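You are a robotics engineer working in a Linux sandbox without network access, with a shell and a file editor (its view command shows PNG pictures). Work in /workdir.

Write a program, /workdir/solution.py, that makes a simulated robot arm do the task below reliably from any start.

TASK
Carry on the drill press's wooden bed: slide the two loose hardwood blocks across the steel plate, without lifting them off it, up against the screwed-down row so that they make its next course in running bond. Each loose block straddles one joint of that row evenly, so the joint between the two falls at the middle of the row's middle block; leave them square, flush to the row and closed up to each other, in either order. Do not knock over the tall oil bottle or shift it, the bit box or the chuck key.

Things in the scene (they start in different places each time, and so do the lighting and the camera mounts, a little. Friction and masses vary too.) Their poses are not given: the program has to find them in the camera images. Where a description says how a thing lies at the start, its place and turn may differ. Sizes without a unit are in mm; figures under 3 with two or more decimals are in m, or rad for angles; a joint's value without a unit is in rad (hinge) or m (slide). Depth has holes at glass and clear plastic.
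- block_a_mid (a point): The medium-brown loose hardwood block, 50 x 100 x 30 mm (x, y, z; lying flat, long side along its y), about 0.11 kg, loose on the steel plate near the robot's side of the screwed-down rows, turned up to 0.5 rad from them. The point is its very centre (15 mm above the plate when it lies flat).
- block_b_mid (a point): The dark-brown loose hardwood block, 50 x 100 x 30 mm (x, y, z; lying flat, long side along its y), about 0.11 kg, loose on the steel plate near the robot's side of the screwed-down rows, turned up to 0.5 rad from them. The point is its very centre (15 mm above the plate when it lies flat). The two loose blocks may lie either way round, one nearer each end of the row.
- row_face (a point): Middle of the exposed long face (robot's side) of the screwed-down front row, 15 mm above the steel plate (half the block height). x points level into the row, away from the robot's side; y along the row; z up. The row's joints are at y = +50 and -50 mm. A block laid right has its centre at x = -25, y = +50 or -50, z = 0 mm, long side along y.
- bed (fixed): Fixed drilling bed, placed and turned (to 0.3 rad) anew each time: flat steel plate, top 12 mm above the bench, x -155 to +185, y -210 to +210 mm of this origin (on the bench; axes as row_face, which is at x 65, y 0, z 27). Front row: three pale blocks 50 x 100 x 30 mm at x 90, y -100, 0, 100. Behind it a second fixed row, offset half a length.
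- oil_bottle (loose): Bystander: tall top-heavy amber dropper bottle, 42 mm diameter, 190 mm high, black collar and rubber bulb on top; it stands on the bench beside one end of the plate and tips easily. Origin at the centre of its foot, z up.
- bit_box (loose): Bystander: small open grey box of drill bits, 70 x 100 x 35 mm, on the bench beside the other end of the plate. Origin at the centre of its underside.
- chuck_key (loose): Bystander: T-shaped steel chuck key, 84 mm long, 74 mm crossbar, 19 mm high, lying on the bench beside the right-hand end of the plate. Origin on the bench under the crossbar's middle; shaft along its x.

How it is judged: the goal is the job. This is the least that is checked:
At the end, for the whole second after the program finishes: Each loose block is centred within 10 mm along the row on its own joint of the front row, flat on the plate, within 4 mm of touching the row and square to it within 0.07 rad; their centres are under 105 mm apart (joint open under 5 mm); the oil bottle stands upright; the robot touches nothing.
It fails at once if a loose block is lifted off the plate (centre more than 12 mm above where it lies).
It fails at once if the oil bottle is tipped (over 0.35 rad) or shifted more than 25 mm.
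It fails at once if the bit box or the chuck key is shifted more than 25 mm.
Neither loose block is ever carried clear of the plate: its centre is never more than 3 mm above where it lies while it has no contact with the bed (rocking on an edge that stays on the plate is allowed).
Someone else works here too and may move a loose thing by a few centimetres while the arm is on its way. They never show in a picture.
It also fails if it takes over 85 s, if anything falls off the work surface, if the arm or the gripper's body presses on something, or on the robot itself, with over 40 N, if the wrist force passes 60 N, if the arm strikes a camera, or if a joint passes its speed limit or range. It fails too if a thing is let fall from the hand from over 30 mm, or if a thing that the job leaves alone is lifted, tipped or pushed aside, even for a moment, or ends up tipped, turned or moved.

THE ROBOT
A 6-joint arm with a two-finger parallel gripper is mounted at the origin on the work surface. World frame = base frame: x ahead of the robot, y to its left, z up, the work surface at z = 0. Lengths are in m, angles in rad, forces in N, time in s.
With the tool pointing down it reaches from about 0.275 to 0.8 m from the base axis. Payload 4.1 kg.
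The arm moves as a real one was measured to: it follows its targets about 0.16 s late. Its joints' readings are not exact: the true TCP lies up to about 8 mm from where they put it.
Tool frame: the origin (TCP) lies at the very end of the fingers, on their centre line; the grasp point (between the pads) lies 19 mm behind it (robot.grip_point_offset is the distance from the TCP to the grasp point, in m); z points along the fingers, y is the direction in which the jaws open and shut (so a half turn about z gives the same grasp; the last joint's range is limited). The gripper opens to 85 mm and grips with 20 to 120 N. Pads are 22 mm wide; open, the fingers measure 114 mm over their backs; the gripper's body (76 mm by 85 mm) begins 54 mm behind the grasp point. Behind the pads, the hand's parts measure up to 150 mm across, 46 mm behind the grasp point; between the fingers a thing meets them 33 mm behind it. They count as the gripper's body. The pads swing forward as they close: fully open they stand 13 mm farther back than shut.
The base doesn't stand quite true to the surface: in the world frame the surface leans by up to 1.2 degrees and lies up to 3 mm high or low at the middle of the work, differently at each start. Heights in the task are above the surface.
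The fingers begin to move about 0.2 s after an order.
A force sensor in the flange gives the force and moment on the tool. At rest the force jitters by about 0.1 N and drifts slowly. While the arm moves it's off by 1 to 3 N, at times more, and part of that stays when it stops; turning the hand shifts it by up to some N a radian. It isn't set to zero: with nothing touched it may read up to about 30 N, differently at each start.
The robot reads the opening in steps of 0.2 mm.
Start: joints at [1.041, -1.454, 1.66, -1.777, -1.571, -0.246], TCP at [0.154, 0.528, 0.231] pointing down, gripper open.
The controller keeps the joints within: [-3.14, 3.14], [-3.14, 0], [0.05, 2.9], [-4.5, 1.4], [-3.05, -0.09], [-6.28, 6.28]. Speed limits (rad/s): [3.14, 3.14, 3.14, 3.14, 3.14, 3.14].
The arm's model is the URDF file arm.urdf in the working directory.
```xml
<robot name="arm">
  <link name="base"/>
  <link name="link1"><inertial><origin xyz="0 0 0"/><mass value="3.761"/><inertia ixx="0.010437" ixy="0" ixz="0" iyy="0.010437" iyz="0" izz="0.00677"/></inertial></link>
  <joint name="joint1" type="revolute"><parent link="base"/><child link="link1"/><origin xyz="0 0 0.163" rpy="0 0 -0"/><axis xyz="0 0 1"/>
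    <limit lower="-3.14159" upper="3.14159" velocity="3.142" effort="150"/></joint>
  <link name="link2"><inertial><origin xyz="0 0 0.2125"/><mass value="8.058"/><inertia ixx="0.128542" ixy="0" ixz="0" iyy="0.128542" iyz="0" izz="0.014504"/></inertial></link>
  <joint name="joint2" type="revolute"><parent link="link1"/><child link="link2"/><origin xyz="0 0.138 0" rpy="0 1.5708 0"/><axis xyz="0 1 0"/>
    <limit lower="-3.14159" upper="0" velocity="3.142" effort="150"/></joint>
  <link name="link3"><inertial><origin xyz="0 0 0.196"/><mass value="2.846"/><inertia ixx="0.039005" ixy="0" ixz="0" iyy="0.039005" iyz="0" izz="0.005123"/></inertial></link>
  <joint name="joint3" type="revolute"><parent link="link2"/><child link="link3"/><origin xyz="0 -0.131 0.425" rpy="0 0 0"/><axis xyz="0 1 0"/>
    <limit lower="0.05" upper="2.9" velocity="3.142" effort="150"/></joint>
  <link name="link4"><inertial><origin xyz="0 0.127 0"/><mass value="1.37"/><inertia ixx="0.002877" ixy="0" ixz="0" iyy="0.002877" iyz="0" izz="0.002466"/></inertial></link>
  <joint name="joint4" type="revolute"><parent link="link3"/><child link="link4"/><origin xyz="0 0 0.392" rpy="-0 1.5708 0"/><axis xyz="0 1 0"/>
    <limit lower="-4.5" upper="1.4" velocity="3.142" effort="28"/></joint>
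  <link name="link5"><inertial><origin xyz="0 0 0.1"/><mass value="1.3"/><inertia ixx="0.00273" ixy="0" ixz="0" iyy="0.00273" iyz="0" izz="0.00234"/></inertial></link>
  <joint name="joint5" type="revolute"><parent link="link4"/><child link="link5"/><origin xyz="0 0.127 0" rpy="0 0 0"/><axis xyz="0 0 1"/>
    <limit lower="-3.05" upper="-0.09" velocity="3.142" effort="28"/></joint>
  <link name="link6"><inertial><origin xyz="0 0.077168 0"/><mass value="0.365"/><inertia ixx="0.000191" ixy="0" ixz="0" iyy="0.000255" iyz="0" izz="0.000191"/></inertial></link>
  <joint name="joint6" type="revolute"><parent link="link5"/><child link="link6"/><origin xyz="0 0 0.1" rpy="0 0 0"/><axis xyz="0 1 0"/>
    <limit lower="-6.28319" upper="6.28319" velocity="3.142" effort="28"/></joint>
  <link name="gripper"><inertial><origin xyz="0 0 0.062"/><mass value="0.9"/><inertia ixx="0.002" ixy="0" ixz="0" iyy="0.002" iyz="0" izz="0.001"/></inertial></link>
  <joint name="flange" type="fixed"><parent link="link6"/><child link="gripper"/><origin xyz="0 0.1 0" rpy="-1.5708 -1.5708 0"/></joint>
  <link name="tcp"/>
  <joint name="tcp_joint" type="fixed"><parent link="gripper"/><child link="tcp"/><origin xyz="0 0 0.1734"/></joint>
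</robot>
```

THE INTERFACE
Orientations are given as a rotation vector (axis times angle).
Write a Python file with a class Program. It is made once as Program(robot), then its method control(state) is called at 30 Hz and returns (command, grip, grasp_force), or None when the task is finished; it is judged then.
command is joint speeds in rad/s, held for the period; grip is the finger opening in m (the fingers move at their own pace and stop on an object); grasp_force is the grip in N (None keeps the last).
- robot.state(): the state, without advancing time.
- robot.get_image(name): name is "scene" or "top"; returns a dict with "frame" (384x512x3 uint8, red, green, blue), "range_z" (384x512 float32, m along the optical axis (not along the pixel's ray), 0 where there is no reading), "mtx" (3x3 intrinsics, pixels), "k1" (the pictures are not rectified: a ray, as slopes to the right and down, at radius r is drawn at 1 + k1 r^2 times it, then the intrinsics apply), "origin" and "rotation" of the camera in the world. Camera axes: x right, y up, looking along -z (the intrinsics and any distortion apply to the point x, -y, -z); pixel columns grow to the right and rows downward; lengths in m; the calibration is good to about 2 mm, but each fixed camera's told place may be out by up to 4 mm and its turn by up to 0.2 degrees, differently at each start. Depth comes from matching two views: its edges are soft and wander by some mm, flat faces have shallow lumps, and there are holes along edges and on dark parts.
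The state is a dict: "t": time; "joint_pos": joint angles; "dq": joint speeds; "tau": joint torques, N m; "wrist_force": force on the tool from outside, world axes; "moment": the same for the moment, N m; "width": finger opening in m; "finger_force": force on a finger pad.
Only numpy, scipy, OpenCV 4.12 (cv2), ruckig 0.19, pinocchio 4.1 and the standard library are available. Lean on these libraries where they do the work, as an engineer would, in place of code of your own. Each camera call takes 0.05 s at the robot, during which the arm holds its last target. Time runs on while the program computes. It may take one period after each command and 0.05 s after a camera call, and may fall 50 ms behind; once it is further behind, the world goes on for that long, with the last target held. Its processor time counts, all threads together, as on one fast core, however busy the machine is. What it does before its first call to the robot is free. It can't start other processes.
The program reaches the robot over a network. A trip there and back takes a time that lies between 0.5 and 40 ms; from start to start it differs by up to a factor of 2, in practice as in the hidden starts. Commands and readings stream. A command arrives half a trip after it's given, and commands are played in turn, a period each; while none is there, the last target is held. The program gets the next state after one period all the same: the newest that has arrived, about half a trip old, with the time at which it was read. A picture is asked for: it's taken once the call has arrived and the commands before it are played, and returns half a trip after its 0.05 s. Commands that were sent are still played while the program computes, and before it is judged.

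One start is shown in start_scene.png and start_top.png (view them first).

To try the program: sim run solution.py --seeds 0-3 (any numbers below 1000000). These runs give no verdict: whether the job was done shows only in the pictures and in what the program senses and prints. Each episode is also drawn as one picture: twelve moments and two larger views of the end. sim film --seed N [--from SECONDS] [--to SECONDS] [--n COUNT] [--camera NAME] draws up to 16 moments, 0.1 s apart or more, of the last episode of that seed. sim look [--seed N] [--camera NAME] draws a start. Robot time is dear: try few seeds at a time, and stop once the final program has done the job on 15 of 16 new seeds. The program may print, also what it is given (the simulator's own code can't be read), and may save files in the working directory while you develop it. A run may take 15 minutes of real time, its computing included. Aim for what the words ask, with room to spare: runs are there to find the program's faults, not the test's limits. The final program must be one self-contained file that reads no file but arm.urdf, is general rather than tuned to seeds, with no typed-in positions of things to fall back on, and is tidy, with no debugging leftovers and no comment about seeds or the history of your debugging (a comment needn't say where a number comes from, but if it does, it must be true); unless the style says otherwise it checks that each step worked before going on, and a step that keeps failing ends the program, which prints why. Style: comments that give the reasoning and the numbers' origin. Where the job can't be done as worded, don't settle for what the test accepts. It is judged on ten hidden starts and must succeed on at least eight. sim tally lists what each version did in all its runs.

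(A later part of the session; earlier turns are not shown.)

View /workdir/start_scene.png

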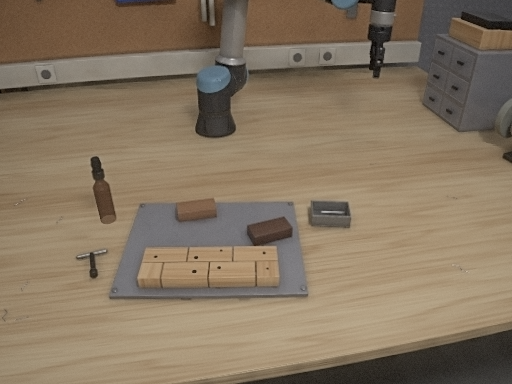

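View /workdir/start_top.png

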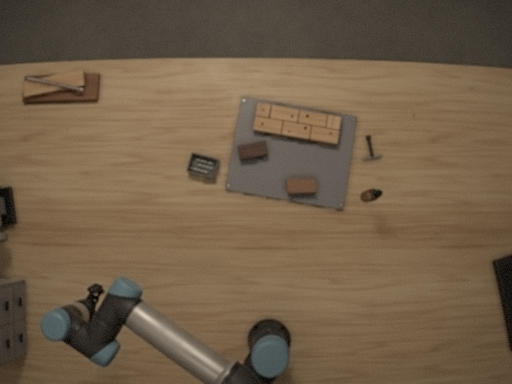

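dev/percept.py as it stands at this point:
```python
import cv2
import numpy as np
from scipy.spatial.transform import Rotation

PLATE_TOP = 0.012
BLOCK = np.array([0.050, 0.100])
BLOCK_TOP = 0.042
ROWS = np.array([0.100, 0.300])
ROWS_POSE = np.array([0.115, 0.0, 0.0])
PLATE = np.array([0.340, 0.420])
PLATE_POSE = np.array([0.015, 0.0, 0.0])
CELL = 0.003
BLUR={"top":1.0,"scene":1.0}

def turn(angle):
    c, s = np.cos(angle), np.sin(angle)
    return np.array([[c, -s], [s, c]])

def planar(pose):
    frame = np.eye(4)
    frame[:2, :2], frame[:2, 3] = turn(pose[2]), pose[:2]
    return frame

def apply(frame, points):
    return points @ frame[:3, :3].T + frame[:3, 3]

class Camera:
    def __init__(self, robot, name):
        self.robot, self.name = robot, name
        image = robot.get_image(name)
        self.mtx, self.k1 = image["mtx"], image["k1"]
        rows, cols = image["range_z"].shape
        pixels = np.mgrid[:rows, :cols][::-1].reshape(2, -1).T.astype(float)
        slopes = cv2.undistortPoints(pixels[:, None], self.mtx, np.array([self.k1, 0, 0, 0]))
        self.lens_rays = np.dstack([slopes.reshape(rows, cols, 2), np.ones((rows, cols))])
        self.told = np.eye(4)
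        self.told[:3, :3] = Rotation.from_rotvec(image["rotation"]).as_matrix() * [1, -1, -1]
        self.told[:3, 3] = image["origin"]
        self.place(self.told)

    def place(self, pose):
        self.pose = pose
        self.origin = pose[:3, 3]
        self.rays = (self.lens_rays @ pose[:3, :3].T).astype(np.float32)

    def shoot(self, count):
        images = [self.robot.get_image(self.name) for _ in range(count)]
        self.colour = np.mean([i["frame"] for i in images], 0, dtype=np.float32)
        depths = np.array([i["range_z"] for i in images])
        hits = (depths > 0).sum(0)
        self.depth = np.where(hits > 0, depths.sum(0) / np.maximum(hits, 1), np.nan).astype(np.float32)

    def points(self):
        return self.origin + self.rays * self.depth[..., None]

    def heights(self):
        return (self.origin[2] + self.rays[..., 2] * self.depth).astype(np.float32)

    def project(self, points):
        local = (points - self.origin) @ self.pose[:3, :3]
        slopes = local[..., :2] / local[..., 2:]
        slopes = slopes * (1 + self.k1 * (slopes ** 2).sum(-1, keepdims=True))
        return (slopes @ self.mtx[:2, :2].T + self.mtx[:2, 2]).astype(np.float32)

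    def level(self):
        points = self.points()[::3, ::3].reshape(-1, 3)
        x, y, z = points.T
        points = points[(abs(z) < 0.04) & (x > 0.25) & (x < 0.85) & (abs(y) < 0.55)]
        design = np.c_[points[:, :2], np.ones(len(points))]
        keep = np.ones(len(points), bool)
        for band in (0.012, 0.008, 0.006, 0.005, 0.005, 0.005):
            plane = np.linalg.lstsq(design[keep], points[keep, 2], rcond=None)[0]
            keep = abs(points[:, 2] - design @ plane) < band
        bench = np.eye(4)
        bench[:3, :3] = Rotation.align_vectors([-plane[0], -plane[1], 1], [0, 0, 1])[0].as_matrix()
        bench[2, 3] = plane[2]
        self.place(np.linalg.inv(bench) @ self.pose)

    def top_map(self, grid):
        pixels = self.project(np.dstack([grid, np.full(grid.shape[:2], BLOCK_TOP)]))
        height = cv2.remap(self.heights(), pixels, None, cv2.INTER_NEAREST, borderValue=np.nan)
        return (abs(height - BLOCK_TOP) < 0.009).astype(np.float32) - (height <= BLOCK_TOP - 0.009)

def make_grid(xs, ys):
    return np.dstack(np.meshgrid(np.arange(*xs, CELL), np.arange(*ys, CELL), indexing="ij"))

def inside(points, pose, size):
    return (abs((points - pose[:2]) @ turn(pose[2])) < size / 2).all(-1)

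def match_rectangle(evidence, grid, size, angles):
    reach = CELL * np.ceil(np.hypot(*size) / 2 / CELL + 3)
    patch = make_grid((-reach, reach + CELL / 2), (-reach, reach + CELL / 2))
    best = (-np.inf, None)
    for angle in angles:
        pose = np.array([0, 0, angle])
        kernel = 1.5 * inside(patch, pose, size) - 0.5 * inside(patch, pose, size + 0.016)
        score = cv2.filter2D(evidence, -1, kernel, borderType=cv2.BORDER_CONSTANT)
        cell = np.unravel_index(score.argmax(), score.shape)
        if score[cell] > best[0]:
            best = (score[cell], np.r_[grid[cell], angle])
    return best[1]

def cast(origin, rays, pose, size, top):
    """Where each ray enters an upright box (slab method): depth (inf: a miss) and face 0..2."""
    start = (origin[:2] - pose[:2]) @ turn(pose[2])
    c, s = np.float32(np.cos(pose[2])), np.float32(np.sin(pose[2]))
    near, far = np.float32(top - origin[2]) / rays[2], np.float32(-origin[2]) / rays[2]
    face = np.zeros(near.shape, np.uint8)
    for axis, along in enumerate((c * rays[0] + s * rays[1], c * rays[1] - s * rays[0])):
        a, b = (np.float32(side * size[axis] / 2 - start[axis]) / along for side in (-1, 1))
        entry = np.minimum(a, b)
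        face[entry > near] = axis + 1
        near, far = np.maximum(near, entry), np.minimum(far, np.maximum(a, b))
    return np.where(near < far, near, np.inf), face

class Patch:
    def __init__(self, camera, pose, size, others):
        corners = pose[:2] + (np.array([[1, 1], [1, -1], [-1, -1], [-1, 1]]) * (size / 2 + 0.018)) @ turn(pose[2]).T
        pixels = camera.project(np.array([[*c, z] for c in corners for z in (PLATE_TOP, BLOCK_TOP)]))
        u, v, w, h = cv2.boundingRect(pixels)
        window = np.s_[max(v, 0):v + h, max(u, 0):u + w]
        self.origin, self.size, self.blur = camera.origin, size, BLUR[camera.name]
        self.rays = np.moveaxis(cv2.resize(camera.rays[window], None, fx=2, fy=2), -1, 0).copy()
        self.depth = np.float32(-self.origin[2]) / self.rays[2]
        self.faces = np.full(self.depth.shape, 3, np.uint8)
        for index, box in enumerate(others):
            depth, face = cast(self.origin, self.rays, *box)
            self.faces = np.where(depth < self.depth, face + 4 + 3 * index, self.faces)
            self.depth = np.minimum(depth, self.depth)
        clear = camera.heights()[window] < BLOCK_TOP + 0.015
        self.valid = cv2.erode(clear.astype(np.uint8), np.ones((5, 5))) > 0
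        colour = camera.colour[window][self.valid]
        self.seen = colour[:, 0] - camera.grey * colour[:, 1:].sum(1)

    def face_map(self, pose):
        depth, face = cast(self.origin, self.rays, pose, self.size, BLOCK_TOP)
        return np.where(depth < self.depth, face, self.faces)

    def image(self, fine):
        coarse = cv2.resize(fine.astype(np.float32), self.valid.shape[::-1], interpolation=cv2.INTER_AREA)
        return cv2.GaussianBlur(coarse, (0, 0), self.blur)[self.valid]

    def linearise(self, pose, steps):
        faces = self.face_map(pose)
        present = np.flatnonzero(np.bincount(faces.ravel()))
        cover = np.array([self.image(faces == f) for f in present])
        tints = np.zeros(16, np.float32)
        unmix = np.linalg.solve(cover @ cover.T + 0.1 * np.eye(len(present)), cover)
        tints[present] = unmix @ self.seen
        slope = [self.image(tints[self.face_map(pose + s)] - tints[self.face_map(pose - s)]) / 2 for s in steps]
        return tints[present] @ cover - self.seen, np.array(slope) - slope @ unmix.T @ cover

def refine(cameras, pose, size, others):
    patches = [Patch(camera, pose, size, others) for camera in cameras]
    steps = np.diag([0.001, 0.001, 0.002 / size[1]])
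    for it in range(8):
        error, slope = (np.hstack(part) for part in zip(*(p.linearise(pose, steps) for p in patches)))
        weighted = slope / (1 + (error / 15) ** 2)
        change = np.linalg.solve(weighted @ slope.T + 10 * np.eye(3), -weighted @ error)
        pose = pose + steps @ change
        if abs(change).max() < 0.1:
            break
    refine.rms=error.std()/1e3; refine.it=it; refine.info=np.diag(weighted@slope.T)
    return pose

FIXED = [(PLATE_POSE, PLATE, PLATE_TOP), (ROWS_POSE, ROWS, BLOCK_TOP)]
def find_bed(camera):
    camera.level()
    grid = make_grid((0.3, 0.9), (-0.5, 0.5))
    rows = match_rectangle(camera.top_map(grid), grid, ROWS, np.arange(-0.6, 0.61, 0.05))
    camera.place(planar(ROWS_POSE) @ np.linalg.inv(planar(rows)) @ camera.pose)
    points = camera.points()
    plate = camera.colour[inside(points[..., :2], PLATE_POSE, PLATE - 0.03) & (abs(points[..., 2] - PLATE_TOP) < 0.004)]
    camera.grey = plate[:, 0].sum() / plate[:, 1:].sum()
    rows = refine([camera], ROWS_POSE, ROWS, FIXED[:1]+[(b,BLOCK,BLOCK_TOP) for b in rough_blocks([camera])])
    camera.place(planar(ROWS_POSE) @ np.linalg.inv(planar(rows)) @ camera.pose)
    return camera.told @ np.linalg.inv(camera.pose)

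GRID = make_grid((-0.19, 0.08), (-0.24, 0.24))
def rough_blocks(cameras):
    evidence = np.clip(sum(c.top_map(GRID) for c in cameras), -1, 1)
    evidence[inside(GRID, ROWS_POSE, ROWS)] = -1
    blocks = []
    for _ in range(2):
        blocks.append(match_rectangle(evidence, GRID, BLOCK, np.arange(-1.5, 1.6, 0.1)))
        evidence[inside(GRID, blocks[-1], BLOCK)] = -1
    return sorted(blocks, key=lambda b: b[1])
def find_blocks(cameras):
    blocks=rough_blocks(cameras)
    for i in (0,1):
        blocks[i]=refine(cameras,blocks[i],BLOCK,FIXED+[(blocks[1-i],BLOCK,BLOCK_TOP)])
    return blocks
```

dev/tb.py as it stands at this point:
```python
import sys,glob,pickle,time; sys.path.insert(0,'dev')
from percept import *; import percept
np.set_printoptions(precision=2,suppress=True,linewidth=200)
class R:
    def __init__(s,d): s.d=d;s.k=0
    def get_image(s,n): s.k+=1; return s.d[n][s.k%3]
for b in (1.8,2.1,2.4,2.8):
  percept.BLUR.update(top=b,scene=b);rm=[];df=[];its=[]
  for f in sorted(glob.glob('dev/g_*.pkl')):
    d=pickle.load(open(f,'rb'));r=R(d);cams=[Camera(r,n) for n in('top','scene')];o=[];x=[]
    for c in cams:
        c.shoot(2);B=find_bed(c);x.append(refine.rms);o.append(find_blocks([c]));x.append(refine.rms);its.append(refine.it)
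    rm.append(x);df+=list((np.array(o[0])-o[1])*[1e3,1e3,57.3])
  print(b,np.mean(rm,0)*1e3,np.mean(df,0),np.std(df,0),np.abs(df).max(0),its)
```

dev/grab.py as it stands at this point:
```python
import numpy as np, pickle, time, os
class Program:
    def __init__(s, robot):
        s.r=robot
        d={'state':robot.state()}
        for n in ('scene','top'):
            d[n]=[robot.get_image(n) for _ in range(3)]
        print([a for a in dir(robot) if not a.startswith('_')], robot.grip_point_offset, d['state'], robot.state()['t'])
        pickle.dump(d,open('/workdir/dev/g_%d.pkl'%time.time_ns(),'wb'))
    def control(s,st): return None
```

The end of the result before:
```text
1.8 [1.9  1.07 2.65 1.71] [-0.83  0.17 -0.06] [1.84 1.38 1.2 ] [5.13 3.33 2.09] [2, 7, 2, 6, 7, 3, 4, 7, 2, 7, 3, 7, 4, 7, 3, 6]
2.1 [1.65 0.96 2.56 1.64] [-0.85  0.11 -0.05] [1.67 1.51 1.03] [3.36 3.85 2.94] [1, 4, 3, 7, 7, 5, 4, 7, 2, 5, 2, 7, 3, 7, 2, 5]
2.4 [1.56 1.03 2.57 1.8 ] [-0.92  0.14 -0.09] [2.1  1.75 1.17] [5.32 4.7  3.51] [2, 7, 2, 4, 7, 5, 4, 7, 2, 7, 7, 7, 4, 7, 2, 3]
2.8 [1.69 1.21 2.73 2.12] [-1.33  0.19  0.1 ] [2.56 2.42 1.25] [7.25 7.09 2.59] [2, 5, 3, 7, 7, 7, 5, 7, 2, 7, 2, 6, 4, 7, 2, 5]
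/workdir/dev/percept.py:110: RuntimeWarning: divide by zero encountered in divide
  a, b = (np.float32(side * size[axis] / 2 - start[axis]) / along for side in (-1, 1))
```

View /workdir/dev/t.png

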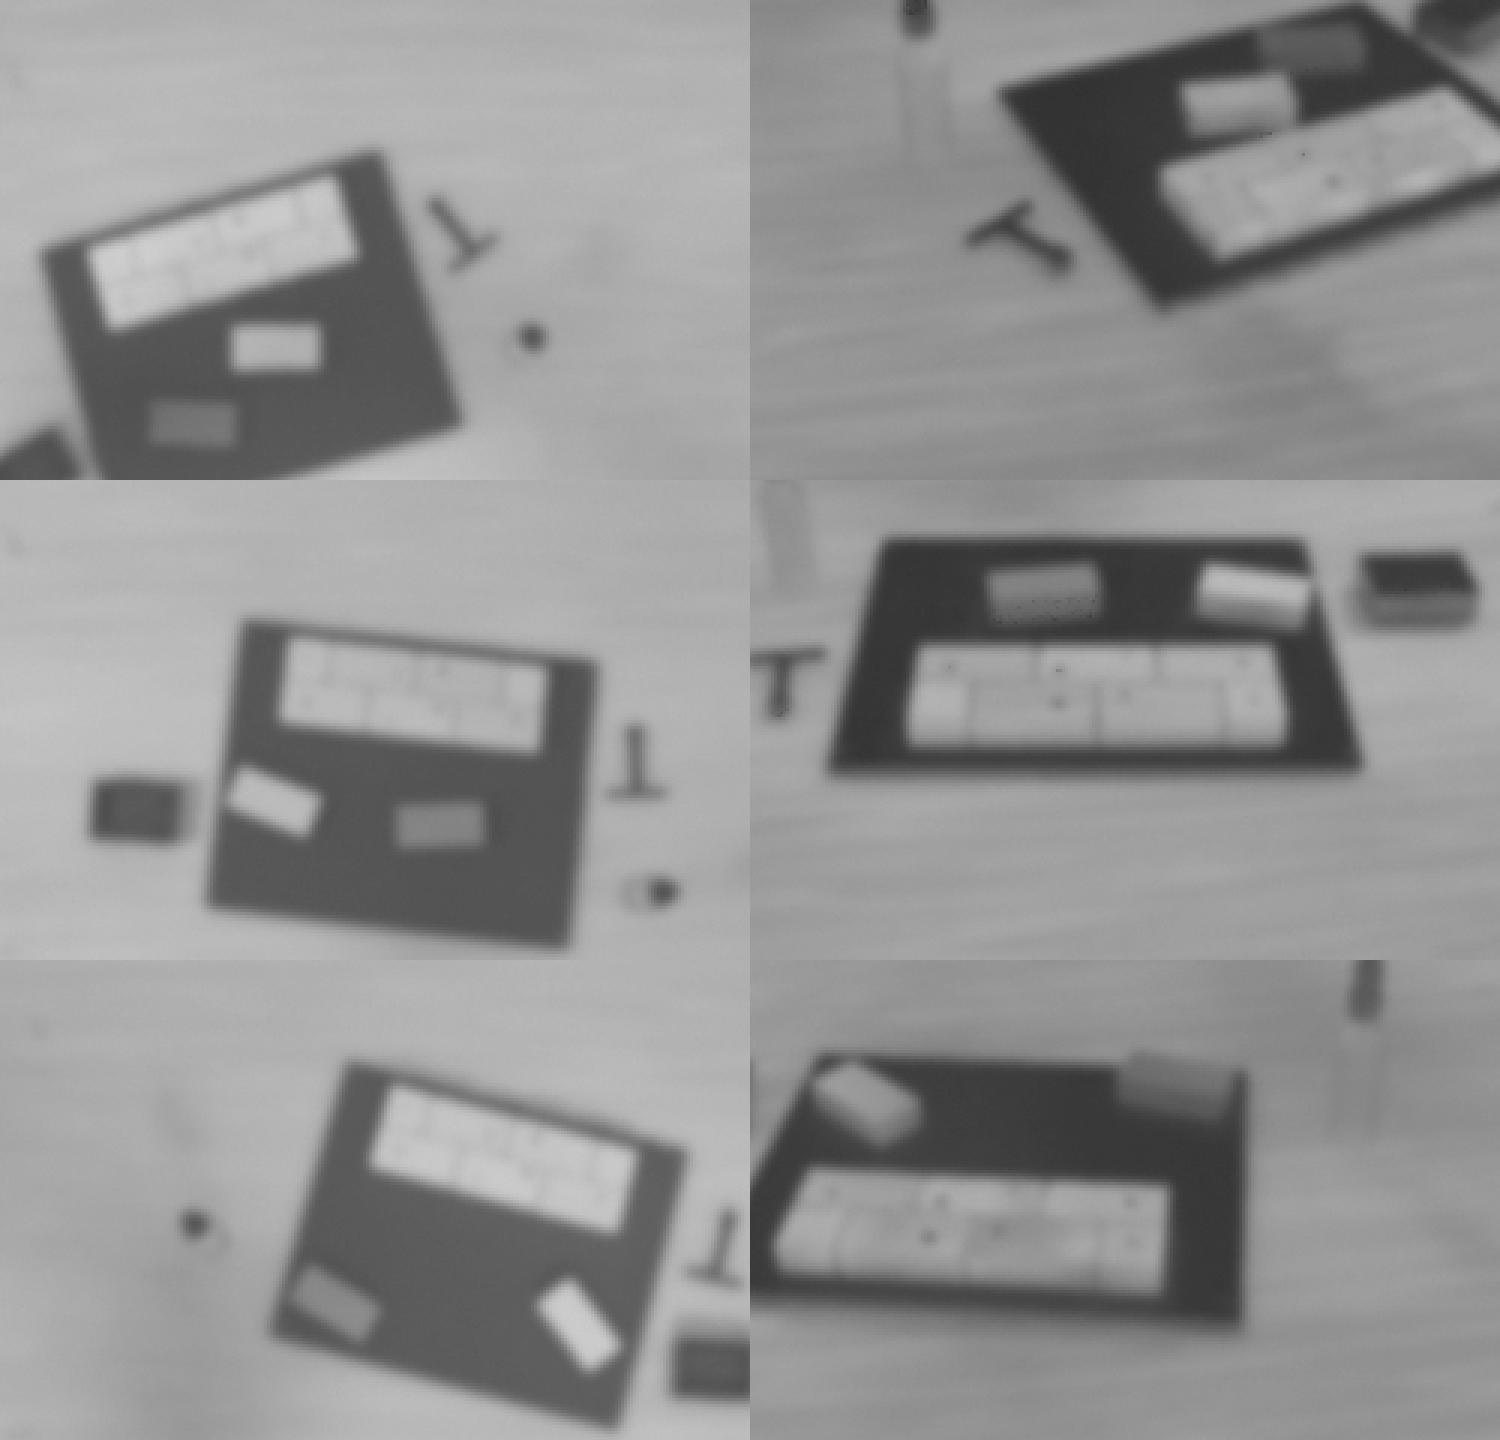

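```bash
cd /workdir; python3 - <<'E'
s=open('dev/percept.py').read()
s=s.replace("np.full(self.depth.shape, 3, np.uint8)","np.full(self.depth.shape, 3 + 3 * len(others), np.uint8)").replace("face + 4 + 3 * index","face + 3 + 3 * index")
a=s.index("        present = "); b=s.index("def refine")
s=s[:a]+'''        count = self.count
        cover = np.array([self.image(faces == f) for f in range(count)])
        tie = np.eye(count) * 0.01
        for top in range(0, count - 1, 3):
            for side in (1, 2):
                row = np.zeros(count); row[top], row[top + side] = -P[0], 1
                tie += P[1] * np.outer(row, row)
        unmix = np.linalg.solve(cover @ cover.T + tie, cover)
        tints = (unmix @ self.seen).astype(np.float32)
        slope = np.array([self.image(tints[self.face_map(pose + s)] - tints[self.face_map(pose - s)]) / 2 for s in steps])
        return tints @ cover - self.seen, slope - slope @ unmix.T @ cover

P=[0.75,30]
'''+s[b:]
s=s.replace("        self.faces = np.full","        self.count = 4 + 3 * len(others)\n        self.faces = np.full")
s=s.replace('BLUR={"top":1.0,"scene":1.0}','BLUR={"top":2.1,"scene":2.0}')
s=s.replace("steps = np.diag([0.001, 0.001, 0.002 / size[1]])","steps = np.diag([0.002, 0.002, 0.004 / size[1]])").replace("< 0.1:","< 0.08:")
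open('dev/percept.py','w').write(s)
s=open('dev/tb.py').read()
s=s.replace("(1.8,2.1,2.4,2.8)","((.75,10),(.75,100),(.6,100),(.9,100),(.75,1000))").replace("percept.BLUR.update(top=b,scene=b)","P[:]=b")
open('dev/tb.py','w').write(s)
E
OMP_NUM_THREADS=1 python3 dev/tb.py
```

```text
(0.75, 10) [1.65 0.99 2.61 1.63] [-0.15 -0.3   0.53] [1.69 0.89 1.98] [3.78 1.66 7.34] [1, 3, 1, 4, 2, 3, 2, 7, 2, 4, 2, 4, 7, 7, 1, 4]
(0.75, 100) [1.66 1.   2.98 1.74] [ 0.76 -0.45  0.84] [1.77 0.84 2.51] [4.18 2.61 9.73] [1, 2, 2, 3, 1, 3, 2, 7, 1, 3, 2, 2, 7, 6, 1, 3]
(0.6, 100) [1.68 1.01 2.97 1.68] [-0.03 -0.43  0.79] [1.59 0.82 2.7 ] [ 3.9   2.08 10.79] [1, 3, 1, 4, 2, 2, 1, 7, 1, 3, 2, 3, 7, 5, 1, 3]
(0.9, 100) [1.66 1.   3.   1.93] [ 1.49 -0.63  0.92] [1.93 1.1  2.98] [ 4.63  2.85 11.24] [1, 3, 2, 3, 6, 3, 2, 7, 2, 3, 2, 4, 7, 7, 1, 3]
(0.75, 1000) [1.66 1.   4.01 1.9 ] [ 2.16 -0.64  0.83] [2.02 1.1  2.71] [5.34 3.23 9.85] [1, 2, 1, 2, 1, 4, 2, 7, 2, 3, 2, 4, 1, 4, 1, 3]
```

```bash
cd /workdir; sed -i 's/P=\[0.75,30\]/P=[0.65,30]/' dev/percept.py; cat > dev/exp.py <<'E'
import sys,pickle; sys.path.insert(0,'/workdir/dev')
from percept import *
import pinocchio as pin, ruckig
np.set_printoptions(precision=2,suppress=True,linewidth=200)
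DT=1/30
class Program:
    def __init__(s,robot):
        s.model=pin.buildModelFromUrdf('arm.urdf');s.data=s.model.createData();s.tcp=s.model.getFrameId('tcp')
        s.robot=robot;s.st=robot.state();s.q=s.st['joint_pos'].copy();s.w=0.0;s.log=[];s.tag='';s.pose=np.zeros(4);s.gen=s.run()
    def control(s,st):
        s.st=st
        r=next(s.gen,None)
        if r is None: pickle.dump(s.log,open('/workdir/dev/log.pkl','wb'))
        return r
    def fk(s,q):
        pin.framesForwardKinematics(s.model,s.data,q);return s.data.oMf[s.tcp].copy()
    def here(s): return (np.linalg.inv(s.B)@s.fk(s.st['joint_pos']).homogeneous)[:3,3]
    def f(s): return s.st['wrist_force']@s.B[:3,:3]
    def ik(s,p):
        T=planar(p[[0,1,3]])@np.diag([1.,-1,-1,1]);T[2,3]=p[2];T=pin.SE3(s.B@T);q=s.q.copy()
        for _ in range(60):
            e=pin.log(s.fk(q).actInv(T)).vector
            if np.linalg.norm(e)<1e-6: return q
            d=np.linalg.solve(pin.computeFrameJacobian(s.model,s.data,q,s.tcp),e);q+=d/max(1,abs(d).max()/.3)
    def send(s,q):
        d=(q-s.q)/DT;s.q=q;s.log.append((s.tag,s.st['t'],s.pose.copy(),s.here(),s.f(),s.st['width'],s.st['finger_force']));yield d,s.w,25.
    def prof(s,v,a):
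        i=ruckig.InputParameter(1);i.target_position=[1.];i.max_velocity=[v];i.max_acceleration=[a];i.max_jerk=[a*10]
        t=ruckig.Trajectory(1);ruckig.Ruckig(1).calculate(i,t)
        return [t.at_time(min(x,t.duration))[0][0] for x in np.arange(DT,t.duration+DT,DT)]
    def go(s,p,v=.25):
        p=np.array(p,float);a=s.pose.copy();L=max(np.linalg.norm((p-a)[:3]),abs(p-a)[3]*.15,1e-4)
        for u in s.prof(v/L,1./L):
            s.pose=a+u*(p-a);yield from s.send(s.ik(s.pose))
    def wait(s,t):
        for _ in range(round(t/DT)): yield from s.send(s.q)
    def touch(s,d,v,tag):
        yield from s.wait(.4);s.tag=tag;f0=s.f();d=np.array(d,float)
        for _ in range(int(.035/v/DT)):
            s.pose[:3]+=d*v*DT;yield from s.send(s.ik(s.pose))
            if -(s.f()-f0)@d>4:break
        h=s.here();print(tag,h*1e3,s.f()-f0,s.st['t'])
        yield from s.wait(.6);s.tag=''
        yield from s.go(s.pose-np.r_[d,0]*.008)
        return h
    def run(s):
        cams=[Camera(s.robot,n) for n in('top','scene')]
        for c in cams:c.shoot(2)
        Bs=[find_bed(c) for c in cams];s.B=np.eye(4);s.B[:3,3]=np.mean([b[:3,3] for b in Bs],0);s.B[:3,:3]=Rotation.from_matrix([b[:3,:3] for b in Bs]).mean().as_matrix()
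        bl=find_blocks(cams);print(bl,s.robot.state()['t'],s.fk(s.q))
        s.pose=np.array([.115,.0,.26,np.pi/2]);q0=s.q.copy();q1=s.ik(s.pose);print(q1);L=abs(q1-q0).max()
        for u in s.prof(1.2/L,3/L): yield from s.send(q0+u*(q1-q0))
        yield from s.go([.115,.1,.058,np.pi/2])
        h=yield from s.touch([0,0,-1],.005,'top');dz=h[2]-.042;z=dz+.024
        yield from s.go([.09,.18,.06,np.pi/2]);yield from s.go([.09,.18,z,np.pi/2],.06)
        yield from s.touch([0,-1,0],.006,'end+')
        yield from s.go([.09,.18,.06,np.pi/2]);yield from s.go([.09,-.18,.06,np.pi/2]);yield from s.go([.09,-.18,z,np.pi/2],.06)
        yield from s.touch([0,1,0],.01,'end-')
        yield from s.go([.09,-.18,.06,np.pi/2]);yield from s.go([.195,-.1,.06,0]);yield from s.go([.195,-.1,z,0],.06)
        yield from s.touch([-1,0,0],.006,'back')
        yield from s.go([.195,-.1,.06,0]);yield from s.go([.035,-.1,.06,0]);yield from s.go([.035,-.1,z,0],.06)
        yield from s.touch([1,0,0],.006,'front')
        yield from s.go([.035,-.1,.06,0]);yield from s.go([-.12,0,.06,0]);yield from s.go([-.12,0,dz+.02,0],.06)
        yield from s.touch([0,0,-1],.005,'plate')
        yield from s.go([-.12,0,.12,0]);yield from s.wait(.3)
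        for c in cams:c.shoot(2)
        print(find_blocks(cams))
E
sim run dev/exp.py --seeds 0
cat > dev/pl.py <<'E'
import pickle,numpy as np
np.set_printoptions(precision=2,suppress=True,linewidth=200)
L=pickle.load(open('dev/log.pkl','rb'))
for tag in('top','end+','end-','back'):
    l=[x for x in L if x[0]==tag];print(tag,np.std([x[4] for x in l[:-28]],0))
    for x in l[-26:-4]: print('%.3f'%x[1],x[2][:3]*1e3,x[3]*1e3,x[4]-l[0][4])
E
python3 dev/pl.py
```

```text
seed 0: ran (42.62 s, 0.32 s of it while the program computed)
  peaks (forces smoothed over 0.04 s; joint_speed as a share of its limit): {'wrist_N': 20.32, 'joint_speed': 0.57}
  printed:
    [array([-0.04, -0.12,  0.13]), array([-0.02,  0.08, -0.5 ])] 0.6917   R =
        0.279976     0.960007 -1.22629e-06
        0.960007    -0.279976 -1.64087e-05
    -1.60958e-05   3.4168e-06           -1
      p = 0.153986 0.527977   0.2313
    
    [-0.23 -0.94  0.85 -1.48 -1.56 -1.51]
    top [115.08 100.01  44.07] [-2.36 -0.05  4.84] 6.925
    end+ [ 89.99 164.5   26.11] [ 0.98  4.93 -1.42] 12.4583
    end- [  90.02 -158.95   26.09] [ 0.   -5.86 -0.22] 19.0917
    back [178.7  -99.98  26.11] [ 4.41 -0.21 -2.45] 25.825
    front [  56.86 -100.     26.02] [-6.46  0.2   4.22] 33.1917
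    plate [-119.99    0.     11.87] [-1.86  0.22  4.55] 39.0917
    [array([-0.04, -0.12,  0.13]), array([-0.02,  0.08, -0.5 ])]
seed 0 drawn, picture: /workdir/pics/film_9_0.png
1 run
top [0.15 0.18 0.16]
6.658 [115.   100.    44.17] [115.01 100.02  45.13] [0.24 0.5  0.42]
6.692 [115. 100.  44.] [115.   100.01  44.93] [0.29 0.51 0.45]
6.725 [115.   100.    43.83] [115.   100.03  44.79] [0.37 0.41 0.45]
6.758 [115.   100.    43.67] [115.   100.    44.62] [-0.    0.36  0.44]
6.792 [115.  100.   43.5] [115.   100.02  44.46] [0.03 0.34 0.21]
6.825 [115.   100.    43.33] [115.01 100.    44.3 ] [0.16 0.45 0.34]
6.858 [115.   100.    43.17] [115.01 100.03  44.15] [-0.56  0.18  2.78]
6.892 [115. 100.  43.] [115.05 100.02  44.1 ] [-1.37 -0.14  3.98]
6.925 [115. 100.  43.] [115.08 100.01  44.07] [-2.36 -0.05  4.84]
6.958 [115. 100.  43.] [115.09 100.02  44.02] [-3.   -0.46  6.16]
6.992 [115. 100.  43.] [115.12 100.01  44.  ] [-3.5  -0.55  7.56]
7.025 [115. 100.  43.] [115.13 100.01  43.99] [-4.14 -0.84  8.11]
7.058 [115. 100.  43.] [115.14 100.02  43.97] [-4.53 -0.95  8.67]
7.092 [115. 100.  43.] [115.14 100.02  43.98] [-4.99 -1.    8.86]
7.125 [115. 100.  43.] [115.14 100.03  43.97] [-4.96 -1.3   9.14]
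7.158 [115. 100.  43.] [115.15 100.01  43.98] [-5.04 -1.02  9.34]
7.192 [115. 100.  43.] [115.13 100.05  43.95] [-4.98 -1.11  9.44]
7.225 [115. 100.  43.] [115.15 100.04  43.97] [-5.18 -1.14  9.42]
7.258 [115. 100.  43.] [115.14 100.03  43.96] [-5.26 -1.26  9.41]
7.292 [115. 100.  43.] [115.15 100.01  43.96] [-5.34 -0.96  9.3 ]
7.325 [115. 100.  43.] [115.14 100.03  43.97] [-5.08 -1.05  9.51]
7.358 [115. 100.  43.] [115.15 100.03  43.97] [-5.07 -1.21  9.32]
end+ [0.23 0.19 0.23]
12.192 [ 90.   164.6   26.07] [ 89.99 165.77  26.07] [ 0.04  0.42 -0.3 ]
12.225 [ 90.   164.4   26.07] [ 90.02 165.55  26.07] [-0.26  0.65 -0.12]
12.258 [ 90.   164.2   26.07] [ 90.01 165.35  26.05] [-0.11  0.83 -0.19]
12.292 [ 90.   164.    26.07] [ 89.99 165.17  26.04] [-0.32  0.58 -0.23]
12.325 [ 90.   163.8   26.07] [ 90.02 164.94  26.07] [-0.36  0.78 -0.17]
12.358 [ 90.   163.6   26.07] [ 90.   164.77  26.06] [-0.1   0.75 -0.34]
12.392 [ 90.   163.4   26.07] [ 90.   164.57  26.08] [-0.1   2.32 -0.18]
12.425 [ 90.   163.2   26.07] [ 89.99 164.51  26.08] [ 0.56  3.71 -1.18]
12.458 [ 90.   163.2   26.07] [ 89.99 164.5   26.11] [ 0.98  4.93 -1.42]
12.492 [ 90.   163.2   26.07] [ 89.99 164.43  26.11] [ 1.84  6.4  -1.61]
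12.525 [ 90.   163.2   26.07] [ 89.97 164.42  26.08] [ 2.42  7.53 -2.31]
12.558 [ 90.   163.2   26.07] [ 89.98 164.38  26.1 ] [ 2.87  8.37 -2.53]
12.592 [ 90.   163.2   26.07] [ 89.98 164.37  26.1 ] [ 3.08  8.96 -2.78]
12.625 [ 90.   163.2   26.07] [ 89.97 164.39  26.11] [ 3.55  9.22 -2.79]
12.658 [ 90.   163.2   26.07] [ 89.97 164.38  26.09] [ 3.85  9.64 -2.62]
12.692 [ 90.   163.2   26.07] [ 89.95 164.37  26.1 ] [ 3.69  9.53 -2.93]
12.725 [ 90.   163.2   26.07] [ 89.96 164.37  26.08] [ 3.71  9.81 -2.88]
12.758 [ 90.   163.2   26.07] [ 89.98 164.35  26.13] [ 3.88  9.66 -2.84]
12.792 [ 90.   163.2   26.07] [ 89.95 164.39  26.11] [ 3.92  9.92 -2.96]
12.825 [ 90.   163.2   26.07] [ 89.97 164.36  26.11] [ 3.97  9.87 -3.02]
12.858 [ 90.   163.2   26.07] [ 89.96 164.37  26.12] [ 3.9   9.77 -3.12]
12.892 [ 90.   163.2   26.07] [ 89.96 164.37  26.1 ] [ 3.9   9.76 -2.95]
end- [0.21 0.23 0.3 ]
18.825 [  90.   -159.33   26.07] [  90.01 -161.24   26.07] [-0.23  0.05  0.13]
18.858 [  90.   -159.     26.07] [  89.99 -160.9    26.06] [-0.13  0.09  0.18]
18.892 [  90.   -158.67   26.07] [  90.01 -160.58   26.07] [ 0.26 -0.23  0.3 ]
18.925 [  90.   -158.33   26.07] [  90.01 -160.24   26.06] [ 0.28 -0.39  0.23]
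18.958 [  90.   -158.     26.07] [  90.02 -159.91   26.09] [ 0.23 -0.35  0.25]
18.992 [  90.   -157.67   26.07] [  90.02 -159.58   26.07] [ 0.18 -0.7   0.03]
19.025 [  90.   -157.33   26.07] [  90.01 -159.23   26.07] [ 0.17 -0.62  0.01]
19.058 [  90.   -157.     26.07] [  90.   -159.     26.07] [ 0.03 -3.94  0.16]
19.092 [  90.   -157.     26.07] [  90.02 -158.95   26.09] [ 0.   -5.86 -0.22]
19.125 [  90.   -157.     26.07] [  90.01 -158.89   26.11] [-0.09 -7.79  0.07]
19.158 [  90.   -157.     26.07] [  90.01 -158.83   26.08] [-0.43 -9.42 -0.03]
19.192 [  90.   -157.     26.07] [  90.01 -158.78   26.11] [ -0.62 -10.51  -0.11]
19.225 [  90.   -157.     26.07] [  90.01 -158.75   26.12] [ -0.5  -11.29   0.1 ]
19.258 [  90.   -157.     26.07] [  90.   -158.76   26.09] [ -0.78 -11.69  -0.17]
19.292 [  90.   -157.     26.07] [  90.02 -158.74   26.13] [ -0.77 -12.23  -0.24]
19.325 [  90.   -157.     26.07] [  90.01 -158.73   26.12] [ -0.73 -12.04  -0.25]
19.358 [  90.   -157.     26.07] [  90.01 -158.73   26.11] [ -0.99 -12.39  -0.42]
19.392 [  90.   -157.     26.07] [  90.   -158.74   26.1 ] [ -0.8  -12.21  -0.03]
19.425 [  90.   -157.     26.07] [  90.   -158.74   26.12] [ -0.78 -12.34  -0.08]
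19.458 [  90.   -157.     26.07] [  90.01 -158.73   26.11] [ -0.87 -12.42   0.  ]
19.492 [  90.   -157.     26.07] [  90.02 -158.75   26.13] [ -0.55 -12.61  -0.14]
19.525 [  90.   -157.     26.07] [  90.01 -158.73   26.11] [ -0.58 -12.6   -0.15]
back [0.26 0.19 0.21]
25.558 [ 179.   -100.     26.07] [180.17 -99.98  26.08] [-0.08 -0.14 -0.37]
25.592 [ 178.8  -100.     26.07] [ 179.94 -100.01   26.06] [ 0.31 -0.24 -0.03]
25.625 [ 178.6  -100.     26.07] [179.76 -99.99  26.09] [ 0.08 -0.48 -0.05]
25.658 [ 178.4  -100.     26.07] [179.56 -99.99  26.08] [-0.04 -0.04 -0.25]
25.692 [ 178.2  -100.     26.07] [ 179.36 -100.01   26.08] [-0.18 -0.29  0.14]
25.725 [ 178.   -100.     26.07] [ 179.16 -100.     26.07] [-0.21 -0.36  0.26]
25.758 [ 177.8  -100.     26.07] [178.97 -99.99  26.09] [ 0.   -0.05  0.3 ]
25.792 [ 177.6  -100.     26.07] [178.77 -99.98  26.07] [ 1.55 -0.23 -0.36]
25.825 [ 177.6  -100.     26.07] [178.7  -99.98  26.11] [ 4.41 -0.21 -2.45]
25.858 [ 177.6  -100.     26.07] [178.65 -99.99  26.13] [ 6.92  0.19 -3.39]
25.892 [ 177.6  -100.     26.07] [ 178.6  -100.     26.14] [ 9.4   0.33 -4.62]
25.925 [ 177.6  -100.     26.07] [ 178.57 -100.     26.13] [11.27  0.19 -5.23]
25.958 [ 177.6  -100.     26.07] [ 178.56 -100.     26.15] [12.34  0.17 -5.82]
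25.992 [ 177.6  -100.     26.07] [ 178.54 -100.     26.13] [13.2   0.29 -6.22]
26.025 [ 177.6  -100.     26.07] [ 178.52 -100.     26.14] [13.56  0.48 -6.28]
26.058 [ 177.6  -100.     26.07] [ 178.52 -100.01   26.14] [14.05  0.35 -6.13]
26.092 [ 177.6  -100.     26.07] [ 178.51 -100.02   26.14] [14.34  0.36 -6.48]
26.125 [ 177.6  -100.     26.07] [178.51 -99.99  26.15] [14.52  0.52 -6.53]
26.158 [ 177.6  -100.     26.07] [ 178.52 -100.     26.16] [14.56  0.39 -6.68]
26.192 [ 177.6  -100.     26.07] [ 178.51 -100.01   26.14] [14.47  0.57 -6.64]
26.225 [ 177.6  -100.     26.07] [ 178.51 -100.01   26.15] [14.67  0.63 -6.41]
26.258 [ 177.6  -100.     26.07] [ 178.51 -100.01   26.14] [14.73  0.55 -6.47]
```

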